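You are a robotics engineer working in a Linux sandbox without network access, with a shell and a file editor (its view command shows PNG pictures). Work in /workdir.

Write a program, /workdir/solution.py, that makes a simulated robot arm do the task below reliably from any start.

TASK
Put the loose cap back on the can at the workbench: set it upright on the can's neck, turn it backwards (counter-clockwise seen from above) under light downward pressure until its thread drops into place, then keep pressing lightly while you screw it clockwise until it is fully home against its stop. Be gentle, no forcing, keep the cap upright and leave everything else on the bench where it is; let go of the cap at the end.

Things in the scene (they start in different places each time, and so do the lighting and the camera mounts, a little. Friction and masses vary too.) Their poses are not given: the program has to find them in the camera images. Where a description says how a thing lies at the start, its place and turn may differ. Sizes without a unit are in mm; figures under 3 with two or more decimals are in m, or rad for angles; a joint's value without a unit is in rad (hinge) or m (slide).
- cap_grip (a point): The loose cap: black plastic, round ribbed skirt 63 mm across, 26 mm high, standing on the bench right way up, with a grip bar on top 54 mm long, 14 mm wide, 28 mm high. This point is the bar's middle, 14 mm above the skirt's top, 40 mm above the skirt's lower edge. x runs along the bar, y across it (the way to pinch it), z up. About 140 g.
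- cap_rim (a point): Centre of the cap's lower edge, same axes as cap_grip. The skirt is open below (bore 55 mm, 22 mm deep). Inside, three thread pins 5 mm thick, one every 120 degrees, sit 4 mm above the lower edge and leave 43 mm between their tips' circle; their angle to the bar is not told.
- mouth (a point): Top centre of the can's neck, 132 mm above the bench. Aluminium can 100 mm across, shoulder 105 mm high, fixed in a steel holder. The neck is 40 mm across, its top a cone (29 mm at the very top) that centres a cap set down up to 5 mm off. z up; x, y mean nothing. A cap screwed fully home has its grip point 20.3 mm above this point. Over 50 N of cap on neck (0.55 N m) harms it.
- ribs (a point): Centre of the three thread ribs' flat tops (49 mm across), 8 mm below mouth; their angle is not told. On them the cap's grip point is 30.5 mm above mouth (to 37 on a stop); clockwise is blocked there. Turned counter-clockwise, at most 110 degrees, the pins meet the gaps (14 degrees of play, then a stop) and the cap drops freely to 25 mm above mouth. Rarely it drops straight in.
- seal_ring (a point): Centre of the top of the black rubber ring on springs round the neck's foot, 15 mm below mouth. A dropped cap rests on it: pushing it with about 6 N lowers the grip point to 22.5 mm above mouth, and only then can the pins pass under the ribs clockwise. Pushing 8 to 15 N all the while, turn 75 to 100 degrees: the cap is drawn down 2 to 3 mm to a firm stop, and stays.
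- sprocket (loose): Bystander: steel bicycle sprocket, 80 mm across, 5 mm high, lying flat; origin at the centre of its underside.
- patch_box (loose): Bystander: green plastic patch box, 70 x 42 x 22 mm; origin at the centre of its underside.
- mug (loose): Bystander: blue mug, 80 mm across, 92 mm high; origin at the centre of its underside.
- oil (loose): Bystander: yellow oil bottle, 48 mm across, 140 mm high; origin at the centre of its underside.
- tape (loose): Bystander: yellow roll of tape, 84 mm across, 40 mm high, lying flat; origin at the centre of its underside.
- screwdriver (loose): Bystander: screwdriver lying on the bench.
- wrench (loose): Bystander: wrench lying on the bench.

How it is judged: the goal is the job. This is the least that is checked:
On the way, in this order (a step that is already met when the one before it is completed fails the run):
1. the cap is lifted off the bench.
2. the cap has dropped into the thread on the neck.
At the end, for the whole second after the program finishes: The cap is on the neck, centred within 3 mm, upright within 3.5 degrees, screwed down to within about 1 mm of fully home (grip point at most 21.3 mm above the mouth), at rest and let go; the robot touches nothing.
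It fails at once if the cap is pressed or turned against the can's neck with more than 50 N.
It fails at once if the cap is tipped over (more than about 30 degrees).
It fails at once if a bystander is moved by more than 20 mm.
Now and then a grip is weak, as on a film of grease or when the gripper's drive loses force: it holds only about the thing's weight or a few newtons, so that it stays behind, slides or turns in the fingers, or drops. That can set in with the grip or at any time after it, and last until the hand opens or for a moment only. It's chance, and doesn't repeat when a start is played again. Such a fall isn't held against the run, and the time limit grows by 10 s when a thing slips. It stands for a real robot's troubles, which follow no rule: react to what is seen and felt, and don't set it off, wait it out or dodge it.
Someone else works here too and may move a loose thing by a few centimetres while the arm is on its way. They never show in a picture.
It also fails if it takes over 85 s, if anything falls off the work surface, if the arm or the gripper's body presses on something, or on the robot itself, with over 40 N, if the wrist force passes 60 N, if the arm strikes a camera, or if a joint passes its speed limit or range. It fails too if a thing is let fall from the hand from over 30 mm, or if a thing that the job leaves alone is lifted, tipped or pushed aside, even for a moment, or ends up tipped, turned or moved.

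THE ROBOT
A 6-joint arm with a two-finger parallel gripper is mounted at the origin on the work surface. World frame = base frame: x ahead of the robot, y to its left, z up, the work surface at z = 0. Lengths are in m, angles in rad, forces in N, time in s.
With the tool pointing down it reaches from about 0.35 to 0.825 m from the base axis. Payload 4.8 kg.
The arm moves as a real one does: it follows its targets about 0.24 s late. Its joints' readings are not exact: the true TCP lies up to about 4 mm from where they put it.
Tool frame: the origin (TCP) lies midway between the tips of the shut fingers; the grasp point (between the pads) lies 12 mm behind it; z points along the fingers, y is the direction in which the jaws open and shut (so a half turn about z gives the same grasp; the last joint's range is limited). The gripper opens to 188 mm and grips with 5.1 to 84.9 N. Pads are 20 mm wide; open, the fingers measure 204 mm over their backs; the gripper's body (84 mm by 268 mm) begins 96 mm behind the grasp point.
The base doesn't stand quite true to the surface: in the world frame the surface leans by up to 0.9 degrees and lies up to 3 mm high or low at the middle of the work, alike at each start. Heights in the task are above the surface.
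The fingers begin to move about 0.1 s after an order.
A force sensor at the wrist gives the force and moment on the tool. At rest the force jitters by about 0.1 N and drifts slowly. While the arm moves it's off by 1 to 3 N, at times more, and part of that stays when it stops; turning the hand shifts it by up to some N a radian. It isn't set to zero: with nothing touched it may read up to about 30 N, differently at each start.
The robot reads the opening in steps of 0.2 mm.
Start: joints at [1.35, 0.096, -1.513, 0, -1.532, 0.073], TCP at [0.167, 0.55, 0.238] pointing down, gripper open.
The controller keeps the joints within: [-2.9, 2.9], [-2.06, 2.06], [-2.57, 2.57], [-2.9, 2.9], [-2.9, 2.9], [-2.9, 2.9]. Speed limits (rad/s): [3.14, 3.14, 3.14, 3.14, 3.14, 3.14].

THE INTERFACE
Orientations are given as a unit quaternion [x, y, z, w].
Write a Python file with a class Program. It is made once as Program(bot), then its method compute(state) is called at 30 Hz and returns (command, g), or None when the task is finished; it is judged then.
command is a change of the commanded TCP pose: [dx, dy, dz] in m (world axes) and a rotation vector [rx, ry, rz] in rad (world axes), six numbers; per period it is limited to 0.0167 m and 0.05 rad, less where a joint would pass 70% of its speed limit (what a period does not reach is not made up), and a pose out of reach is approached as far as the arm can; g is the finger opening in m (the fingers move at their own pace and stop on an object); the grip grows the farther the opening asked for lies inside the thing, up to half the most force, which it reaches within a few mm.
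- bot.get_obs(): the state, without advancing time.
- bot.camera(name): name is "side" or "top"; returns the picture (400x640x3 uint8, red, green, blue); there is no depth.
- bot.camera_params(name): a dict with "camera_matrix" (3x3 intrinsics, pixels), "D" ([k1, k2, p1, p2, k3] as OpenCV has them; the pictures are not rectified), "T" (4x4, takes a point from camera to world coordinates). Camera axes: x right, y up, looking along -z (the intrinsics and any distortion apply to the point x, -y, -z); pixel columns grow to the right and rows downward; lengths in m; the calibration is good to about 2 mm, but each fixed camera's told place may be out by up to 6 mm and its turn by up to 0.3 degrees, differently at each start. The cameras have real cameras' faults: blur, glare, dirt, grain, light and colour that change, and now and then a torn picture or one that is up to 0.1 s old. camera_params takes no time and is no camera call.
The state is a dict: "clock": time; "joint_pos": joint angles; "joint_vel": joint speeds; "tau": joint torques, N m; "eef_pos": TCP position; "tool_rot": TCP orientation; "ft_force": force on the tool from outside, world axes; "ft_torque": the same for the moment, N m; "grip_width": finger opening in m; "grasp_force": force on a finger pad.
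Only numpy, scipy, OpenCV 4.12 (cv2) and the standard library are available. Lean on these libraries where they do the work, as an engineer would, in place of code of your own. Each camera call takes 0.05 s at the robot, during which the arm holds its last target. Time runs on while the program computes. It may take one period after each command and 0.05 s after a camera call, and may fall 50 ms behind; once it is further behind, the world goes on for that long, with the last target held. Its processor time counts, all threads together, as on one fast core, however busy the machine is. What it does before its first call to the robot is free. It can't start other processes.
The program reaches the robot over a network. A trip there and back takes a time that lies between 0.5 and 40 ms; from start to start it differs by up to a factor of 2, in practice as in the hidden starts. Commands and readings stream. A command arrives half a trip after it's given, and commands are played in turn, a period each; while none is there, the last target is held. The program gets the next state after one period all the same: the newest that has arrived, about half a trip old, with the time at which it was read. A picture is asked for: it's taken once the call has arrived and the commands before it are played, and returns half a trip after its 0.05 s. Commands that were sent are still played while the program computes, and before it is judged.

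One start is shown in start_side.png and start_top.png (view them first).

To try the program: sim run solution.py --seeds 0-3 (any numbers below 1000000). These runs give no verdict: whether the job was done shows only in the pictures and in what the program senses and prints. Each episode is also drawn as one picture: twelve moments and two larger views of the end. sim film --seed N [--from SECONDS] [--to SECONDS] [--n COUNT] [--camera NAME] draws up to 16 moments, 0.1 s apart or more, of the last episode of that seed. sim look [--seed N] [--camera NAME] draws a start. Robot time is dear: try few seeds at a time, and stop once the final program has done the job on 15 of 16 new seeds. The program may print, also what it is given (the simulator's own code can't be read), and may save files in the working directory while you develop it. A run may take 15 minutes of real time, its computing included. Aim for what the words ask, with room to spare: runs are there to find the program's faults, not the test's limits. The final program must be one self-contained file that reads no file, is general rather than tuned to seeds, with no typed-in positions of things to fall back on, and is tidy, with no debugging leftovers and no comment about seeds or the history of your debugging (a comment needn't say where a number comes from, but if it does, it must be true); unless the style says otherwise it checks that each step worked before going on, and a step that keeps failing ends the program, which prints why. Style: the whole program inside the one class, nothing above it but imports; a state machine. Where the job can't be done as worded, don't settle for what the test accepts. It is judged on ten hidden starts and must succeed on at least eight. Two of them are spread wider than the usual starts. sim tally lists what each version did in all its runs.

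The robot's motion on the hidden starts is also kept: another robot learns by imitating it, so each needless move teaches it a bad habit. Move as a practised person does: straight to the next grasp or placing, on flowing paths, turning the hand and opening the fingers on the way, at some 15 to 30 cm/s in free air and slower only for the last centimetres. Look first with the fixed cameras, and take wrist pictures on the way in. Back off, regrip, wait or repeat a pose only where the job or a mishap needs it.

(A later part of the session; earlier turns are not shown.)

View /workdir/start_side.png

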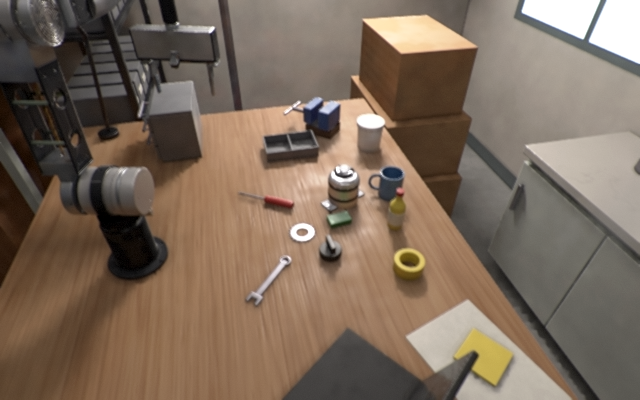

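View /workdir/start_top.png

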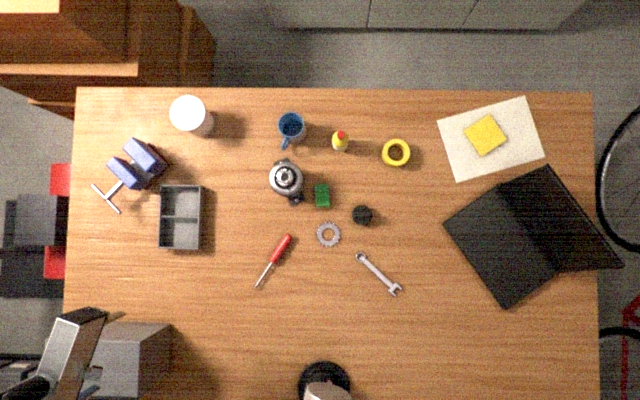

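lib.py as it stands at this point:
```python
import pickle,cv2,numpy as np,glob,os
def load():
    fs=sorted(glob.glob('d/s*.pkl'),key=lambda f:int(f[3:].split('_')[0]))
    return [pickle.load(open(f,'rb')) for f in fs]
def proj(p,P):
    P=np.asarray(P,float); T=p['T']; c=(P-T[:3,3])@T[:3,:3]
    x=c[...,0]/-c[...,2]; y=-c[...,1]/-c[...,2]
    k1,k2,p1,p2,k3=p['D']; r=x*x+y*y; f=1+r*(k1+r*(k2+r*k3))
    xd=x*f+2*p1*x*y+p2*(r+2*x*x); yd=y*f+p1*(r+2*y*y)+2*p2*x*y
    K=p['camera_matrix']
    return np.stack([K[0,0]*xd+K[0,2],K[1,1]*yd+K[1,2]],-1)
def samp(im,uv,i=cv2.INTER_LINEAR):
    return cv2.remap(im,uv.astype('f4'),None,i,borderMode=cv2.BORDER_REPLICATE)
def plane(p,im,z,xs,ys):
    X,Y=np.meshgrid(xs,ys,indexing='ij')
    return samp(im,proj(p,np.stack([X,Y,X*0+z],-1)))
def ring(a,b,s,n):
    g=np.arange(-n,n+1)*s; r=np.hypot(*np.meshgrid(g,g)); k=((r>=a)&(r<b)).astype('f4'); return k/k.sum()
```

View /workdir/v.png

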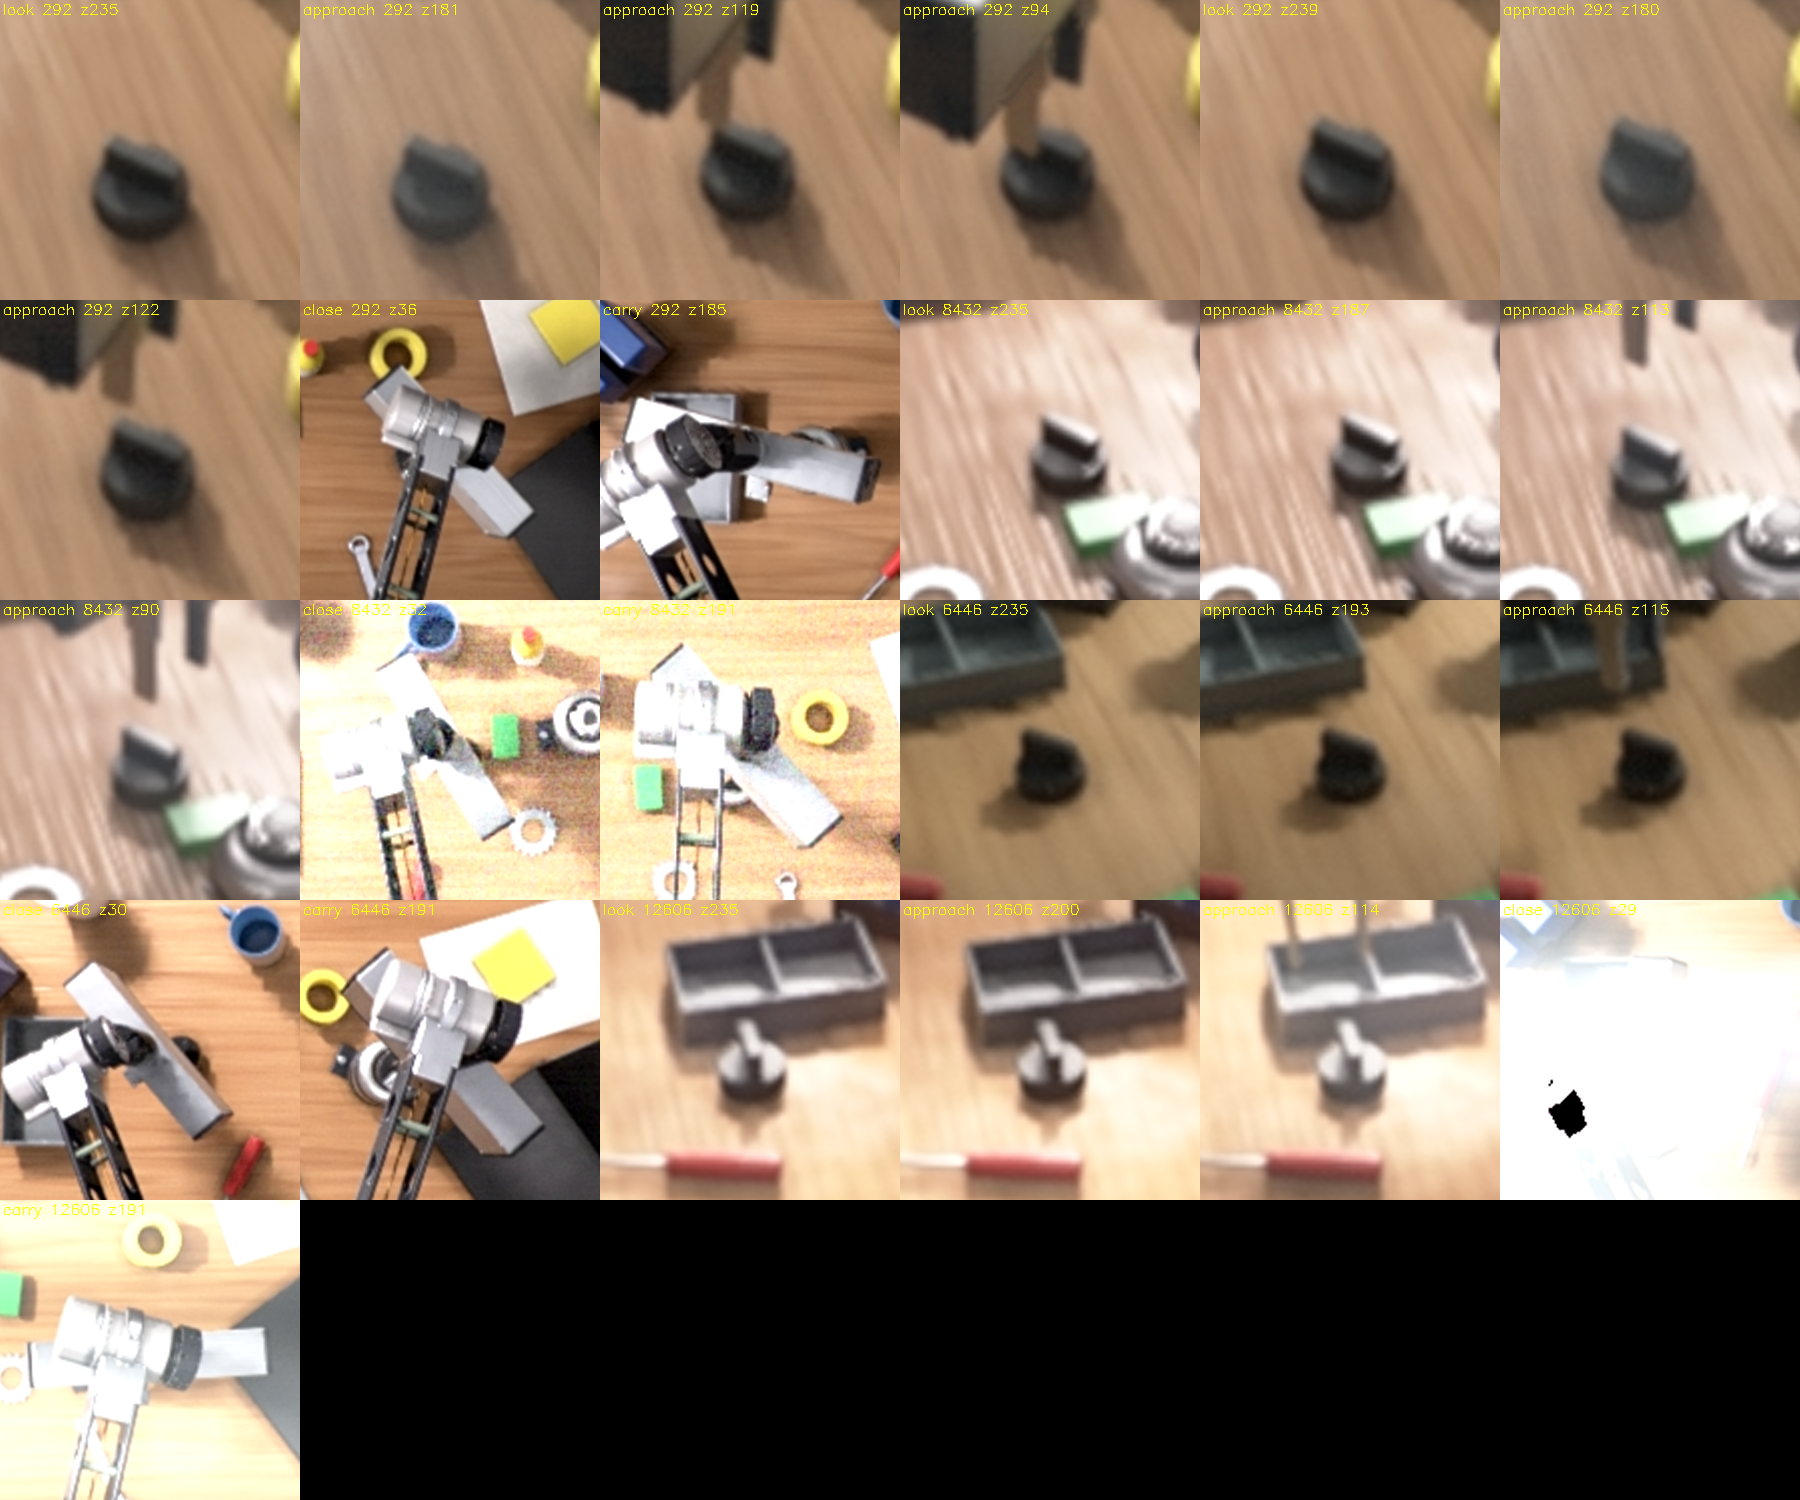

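```bash
cd /workdir; cat solution.py > e3.py; cat >> e3.py <<'E'

import pickle
_P=Program
class Program(_P):
    def head_for_can(s):
        s.out=[]; s.gen=s.cal(); s.enter(s.step)
    def step(s):
        try: next(s.gen)
        except StopIteration: s.enter(None)
    def done(s,n):
        while len(s.plan): yield
        for i in range(n): yield
    def cal(s):
        for x,y,yaw in [(.6,-.26,-50),(.6,-.26,20),(.42,-.31,-10),(.42,-.31,-100),(.58,.1,90),(.58,.1,-10),(.63,.29,-10),(.63,.29,60),(.36,-.03,-30)]:
            g=np.r_[s.on_bench([x,y],s.hang+.001),np.radians(yaw)]
            s.travel(g,.11); yield from s.done(24)
            im={c:s.picture(c,3) for c in s.cams}; st=s.bot.get_obs()
            s.opening=.05
            for i in range(8): yield
            s.stroke([0,0,.17,0],.9); s.stroke([*(np.array([0,.24]) if y>0 else np.array([0.02,.24])*(1 if y>-.1 else 1)),0,0],1.1,.5); yield from s.done(8)
            s.out.append((st,im,{c:s.picture(c,3) for c in s.cams})); pickle.dump((s.cams,s.out),open('/workdir/d/e3.pkl','wb'))
            if len(s.out)==9: return
            s.travel(g,.2); yield from s.done(15)
            s.opening=0
            for i in range(10): yield
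E
sim run e3.py --seeds 0; cat > cp.py <<'E'
import pickle,glob,numpy as np
np.set_printoptions(precision=1,suppress=True,linewidth=200)
for f in sorted(glob.glob('r/*.pkl'))[3:]:
    d=pickle.load(open(f,'rb')); L=d['log']
    i=[k for k,l in enumerate(L) if l['state']=='settle'][0]; j=[k for k,l in enumerate(L) if k>i and l['state']!='settle'][0]; j=min(j,i+7)
    W=lambda a,b:np.mean([np.r_[l['ft_force'],l['ft_torque']] for l in L[a:b]],0)
    w=W(j-3,j+1)-W(i-14,i-6); F,M=w[:3],w[3:]
    c=np.array([-(M[1]+.243*F[0]),M[0]-.243*F[1]])/F[2]
    S=[l for l in L if l['state']=='screw']; S=S[15:-5] or S
    A=np.vstack([np.c_[np.eye(2),-np.array([np.cos(l['pose'][3]),np.sin(l['pose'][3])])] for l in S]); b=np.concatenate([l['pose'][:2]+l['f'][:2]/2500 for l in S])
    x=np.linalg.lstsq(A,b,rcond=None)[0]; y=L[i]['pose'][3]
    print(f[-10:],'h%.1f'%(L[j]['h']*1e3),'F',F,'contact',c*1e3,'needed',(x[:2]-x[2]*np.array([np.cos(y),np.sin(y)])-L[i]['pose'][:2])*1e3,'a %.1f est %.1f'%(x[2]*1e3,d['v']['offset']*1e3),'can',x[:2].round(2)*100,'yaw %.0f'%np.degrees(y))
E
python3 cp.py
```

```text
seed 0: stopped at 31.19 s: the force at the wrist passed 60 N (31.19 s, 0.25 s of it while the program computed)
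  peaks (forces smoothed over 0.04 s; joint_speed as a share of its limit): {'wrist_N': 61.26, 'joint_speed': 0.35}
seed 0 drawn, picture: /workdir/pics/film_35_0.png
1 run
2_3773.pkl h34.6 F [ 0.9 -1.2  0.3] contact [-199.7 -194. ] needed [ 0.3 -2.4] a -1.0 est -0.8 can [ 49. -20.] yaw 1
8_8517.pkl h37.4 F [-0.6 -0.5  9.2] contact [14.4 23.9] needed [2.2 1.2] a -1.3 est 2.3 can [42. 22.] yaw 51
_18847.pkl h32.8 F [-0.1 -0.9  2.2] contact [ 10.  -22.4] needed [ 2.1 -1.1] a 3.3 est 3.4 can [64.  8.] yaw 31
5_5355.pkl h30.0 F [-0.   0.5  7.5] contact [-14.3  20.2] needed [-1.5  0.7] a 3.8 est 1.7 can [65. 27.] yaw -17
1_4504.pkl h29.8 F [-3.4  0.7 11. ] contact [ -4.1 -17.1] needed [ 1.1 -2.3] a 3.3 est 4.1 can [ 54. -25.] yaw -2
8_8432.pkl h37.5 F [-0.1  1.3  8.3] contact [  4.5 -30.6] needed [ 4.3 -5.1] a 0.8 est 3.3 can [ 63. -10.] yaw -49
26_292.pkl h37.7 F [ 1.1 -1.4 10.9] contact [-19.2   9. ] needed [-3.6  2.6] a -1.3 est -5.4 can [52. 27.] yaw -13
_12606.pkl h29.8 F [-3.1  0.4 10.7] contact [ -1.5 -10.4] needed [ 1.9 -1.9] a 0.3 est -0.7 can [ 50. -19.] yaw 2
5_6446.pkl h37.5 F [-0.3  1.2  9.3] contact [  8.5 -32.8] needed [ 5.7 -6.7] a 0.6 est -0.4 can [ 62. -27.] yaw -49
```

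View /workdir/pics/film_35_0.png

```bash
cd /workdir; sim film --seed 0 --from 28.5 --to 31.2 --n 8 --camera side; python3 -c "
import pickle;c,o=pickle.load(open('d/e3.pkl','rb'));print([(x[0]['clock'],x[0]['eef_pos'],x[0]['grip_width'],x[0]['grasp_force']) for x in o])"
```

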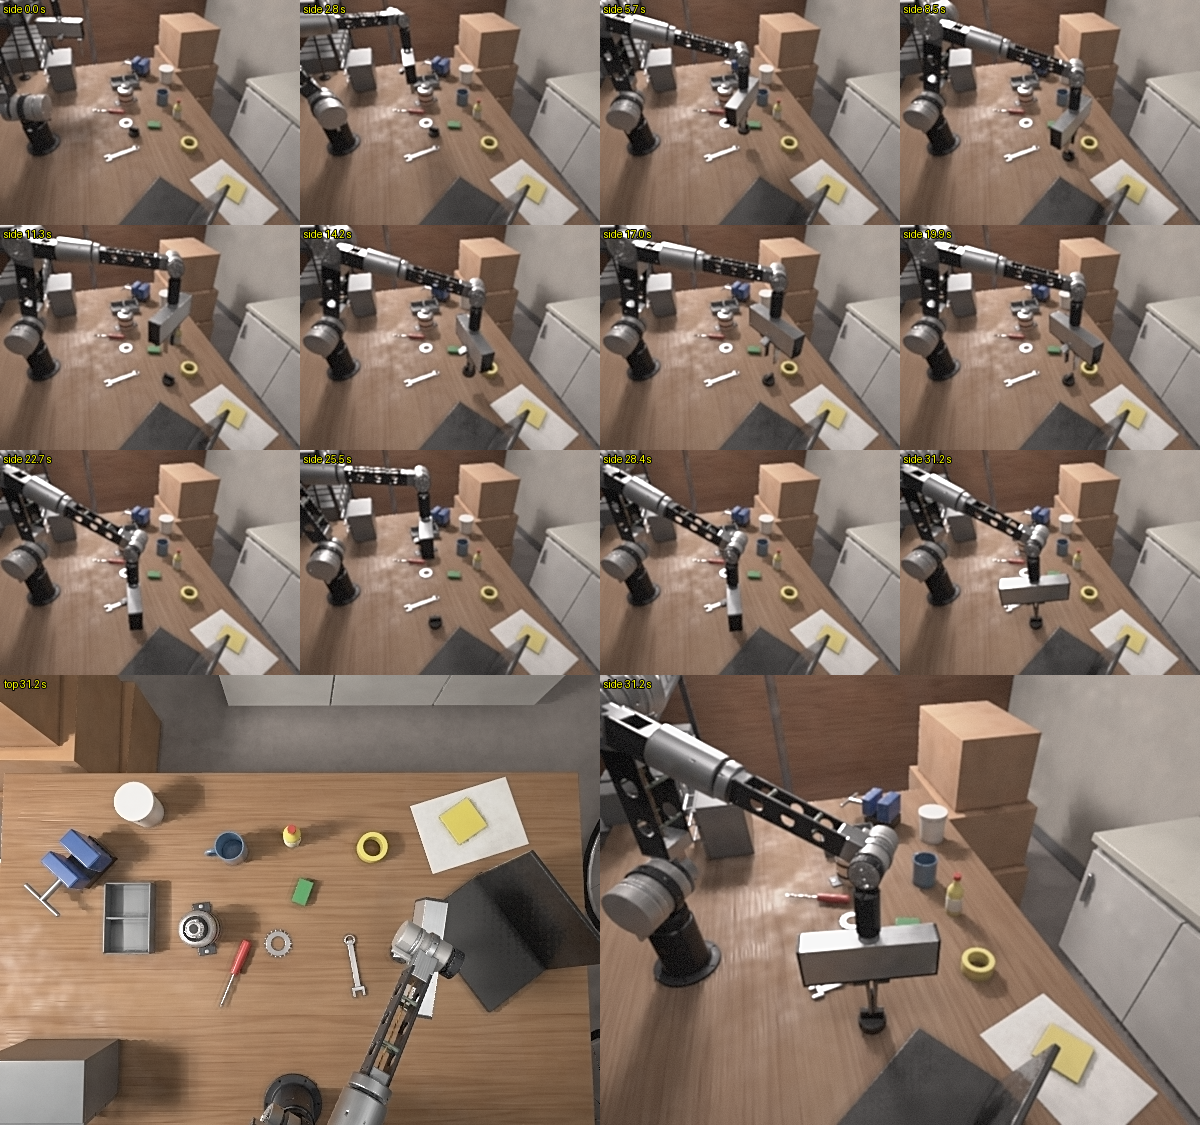

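```text
picture: /workdir/pics/part_0_0.png
[(7.6917, array([ 0.59985636, -0.259649  ,  0.03634693]), 0.013926000000000001, 22.699696719646454), (15.8917, array([ 0.5999104 , -0.2597446 ,  0.03654224]), 0.013715, 42.44876503944397), (23.6583, array([ 0.42001291, -0.30980322,  0.03603356]), 0.013715, 42.45086073875427)]
```

```bash
cd /workdir; cat > bd.py <<'E'
import pickle,sys,glob,numpy as np,cv2,solution
from scipy.spatial.transform import Rotation as Rot
from lib import samp
np.set_printoptions(precision=2,suppress=True,linewidth=200)
def prog(p):
    class B:
        def camera_params(s,n): return p[n]
    return solution.Program(B())
def items(cam):
    o=[]
    d=pickle.load(open('d/e1.pkl','rb'))
    for tag,st,im in d['pics']: o.append(('e1',d['p'],st,im[cam][0]))
    d=pickle.load(open('d/e2.pkl','rb'))
    for tag,st,im in [d['pics'][i] for i in (3,4,5)]: o.append(('e2',d['p'],st,im[cam][0]))
    p,out=pickle.load(open('d/e3.pkl','rb'))
    for st,im,_ in out: o.append(('e3',p,st,im[cam]))
    for f in sorted(glob.glob('r/*.pkl')):
        d=pickle.load(open(f,'rb'))
        for st,c,ob,pose,im,h in d['pics']:
            if c==cam and st in('close','aim','leave','carry'): o.append((f.split('_')[1][:-4]+st,d['p'],ob,im))
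    return o
def shape(P,yaw,view,g):
    w,l,z0,z1,c=g[:5]
    near=1 if view[:2]@P.heading(yaw+np.pi/2)>0 else -1
    f,b,n=[P.block((-w,w),sorted(near*np.array(s)),(z0,z1),yaw,view) for s in((-l,c-l),(c-l,l-c),(l-c,l))]
    return [(f[0],0),(b[0],1),(b[2],2),(n[0],3),(n[1],4)]
def hidden(P,st):
    tcp=st['eef_pos'];bearing, pitch = st["joint_pos"][0], np.pi / 2 + st["joint_pos"][4]
    left = np.r_[P.heading(bearing + np.pi / 2), 0]; back = np.r_[-np.cos(pitch) * P.heading(bearing), np.sin(pitch)]; wrist = tcp + 0.35 * P.normal
    return [(tcp+.19*P.normal, wrist, 0.033), (wrist - 0.005 * left, wrist + 0.07 * left, 0.048),(wrist + 0.045 * left, wrist + 0.045 * left + 0.3 * back, 0.034)]
def fit(it,g,cam,r=6):
    tag,p,st,im=it; P=prog(p); t=st['eef_pos']; view=P.eye(cam)-t-[0,0,.2]
    yaw=P.pose_of(st)[3]; tilt=Rot.from_quat(st['tool_rot'])*Rot.from_euler('xz',[np.pi,yaw]).inv()
    sh=[(tilt.apply(q),k) for q,k in shape(P,yaw+g[5]/1000,view,g)]
    d,s=P.match(cam,im,[sh],t,r,hidden(P,st) if cam=='top' else [(t+[0,0,.225],t+[0,0,.4],.028)]); return P,sh,d,s[0]
def sheet(I,g,cam,k=3):
    o=[]
    for it in I:
        P,sh,d,s=fit(it,g,cam); st=it[2]; t=st['eef_pos']; m=t+[0,0,.18]
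        u=P.project(cam,m); a=(np.arange(450)-224.5)/k
        r=samp(it[3],np.stack(np.meshgrid(a+u[0],a+u[1]),-1),cv2.INTER_CUBIC)
        for q,_ in sh:
            for v in ((P.project(cam,q+t)+d-u)*k+224.5).round().astype(int): cv2.circle(r,tuple(v.tolist()),1,(0,255,0),-1)
        r2=r.copy()
        for a,b,rad in hidden(P,st)*(cam=='top'):
            x,y=((P.project('top',[a,b])-u)*k+224.5).astype(int).tolist(); cv2.line(r2,x,y,(255,0,0),int(2*rad*k*390/np.linalg.norm(a-P.eye('top'))))
        o.append(cv2.addWeighted(r,.88,r2,.12,0)); cv2.putText(o[-1],'%s %.2f'%(it[0],s),(2,14),0,.5,(255,255,0))
    o+=[o[0]*0]*(-len(o)%4)
    cv2.imwrite('v.png',np.vstack([np.hstack(o[i:i+4]) for i in range(0,len(o),4)])[...,::-1])
if __name__=='__main__':
  for cam in('side','top'):
    I=items(cam); g=np.array([26,134,127,215,4.,0]); print(cam,len(I))
    for stp in(2,1,1,1,.5,.5):
        best=np.mean([fit(i,g,cam)[3] for i in I])
        for k in range(6):
            for sg in(1,-1):
                h=g.copy();h[k]+=sg*stp*(2 if k in(2,3,5) else 1); v=np.mean([fit(i,h,cam)[3] for i in I])
                if v>best: best=v;g=h;break
        print(best,g)
  sheet([i for i in I if i[0][:3] in('644','843','292','535','450','e3')][-12:],g,'top')
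E
export OMP_NUM_THREADS=1 OPENBLAS_NUM_THREADS=1; time python3 bd.py
```

View /workdir/v.png

```text
side 19
0.5060696 [ 24. 136. 123. 219.   2.  -4.]
0.5185171 [ 25. 135. 125. 219.   3.  -4.]
0.519684 [ 25. 134. 125. 219.   3.  -4.]
0.519684 [ 25. 134. 125. 219.   3.  -4.]
0.52009344 [ 25.  134.  125.  219.    2.5  -4. ]
0.521763 [ 24.5 134.  125.  219.    2.5  -5. ]
top 35
0.5645457 [ 26. 132. 131. 215.   4.  -4.]
0.5743552 [ 25. 133. 133. 217.   4.  -4.]
0.5743552 [ 25. 133. 133. 217.   4.  -4.]
0.5743552 [ 25. 133. 133. 217.   4.  -4.]
0.5768169 [ 25.  132.5 133.  217.    4.   -4. ]
0.5768169 [ 25.  132.5 133.  217.    4.   -4. ]

real	1m7.681s
user	1m3.449s
sys	0m3.867s
```

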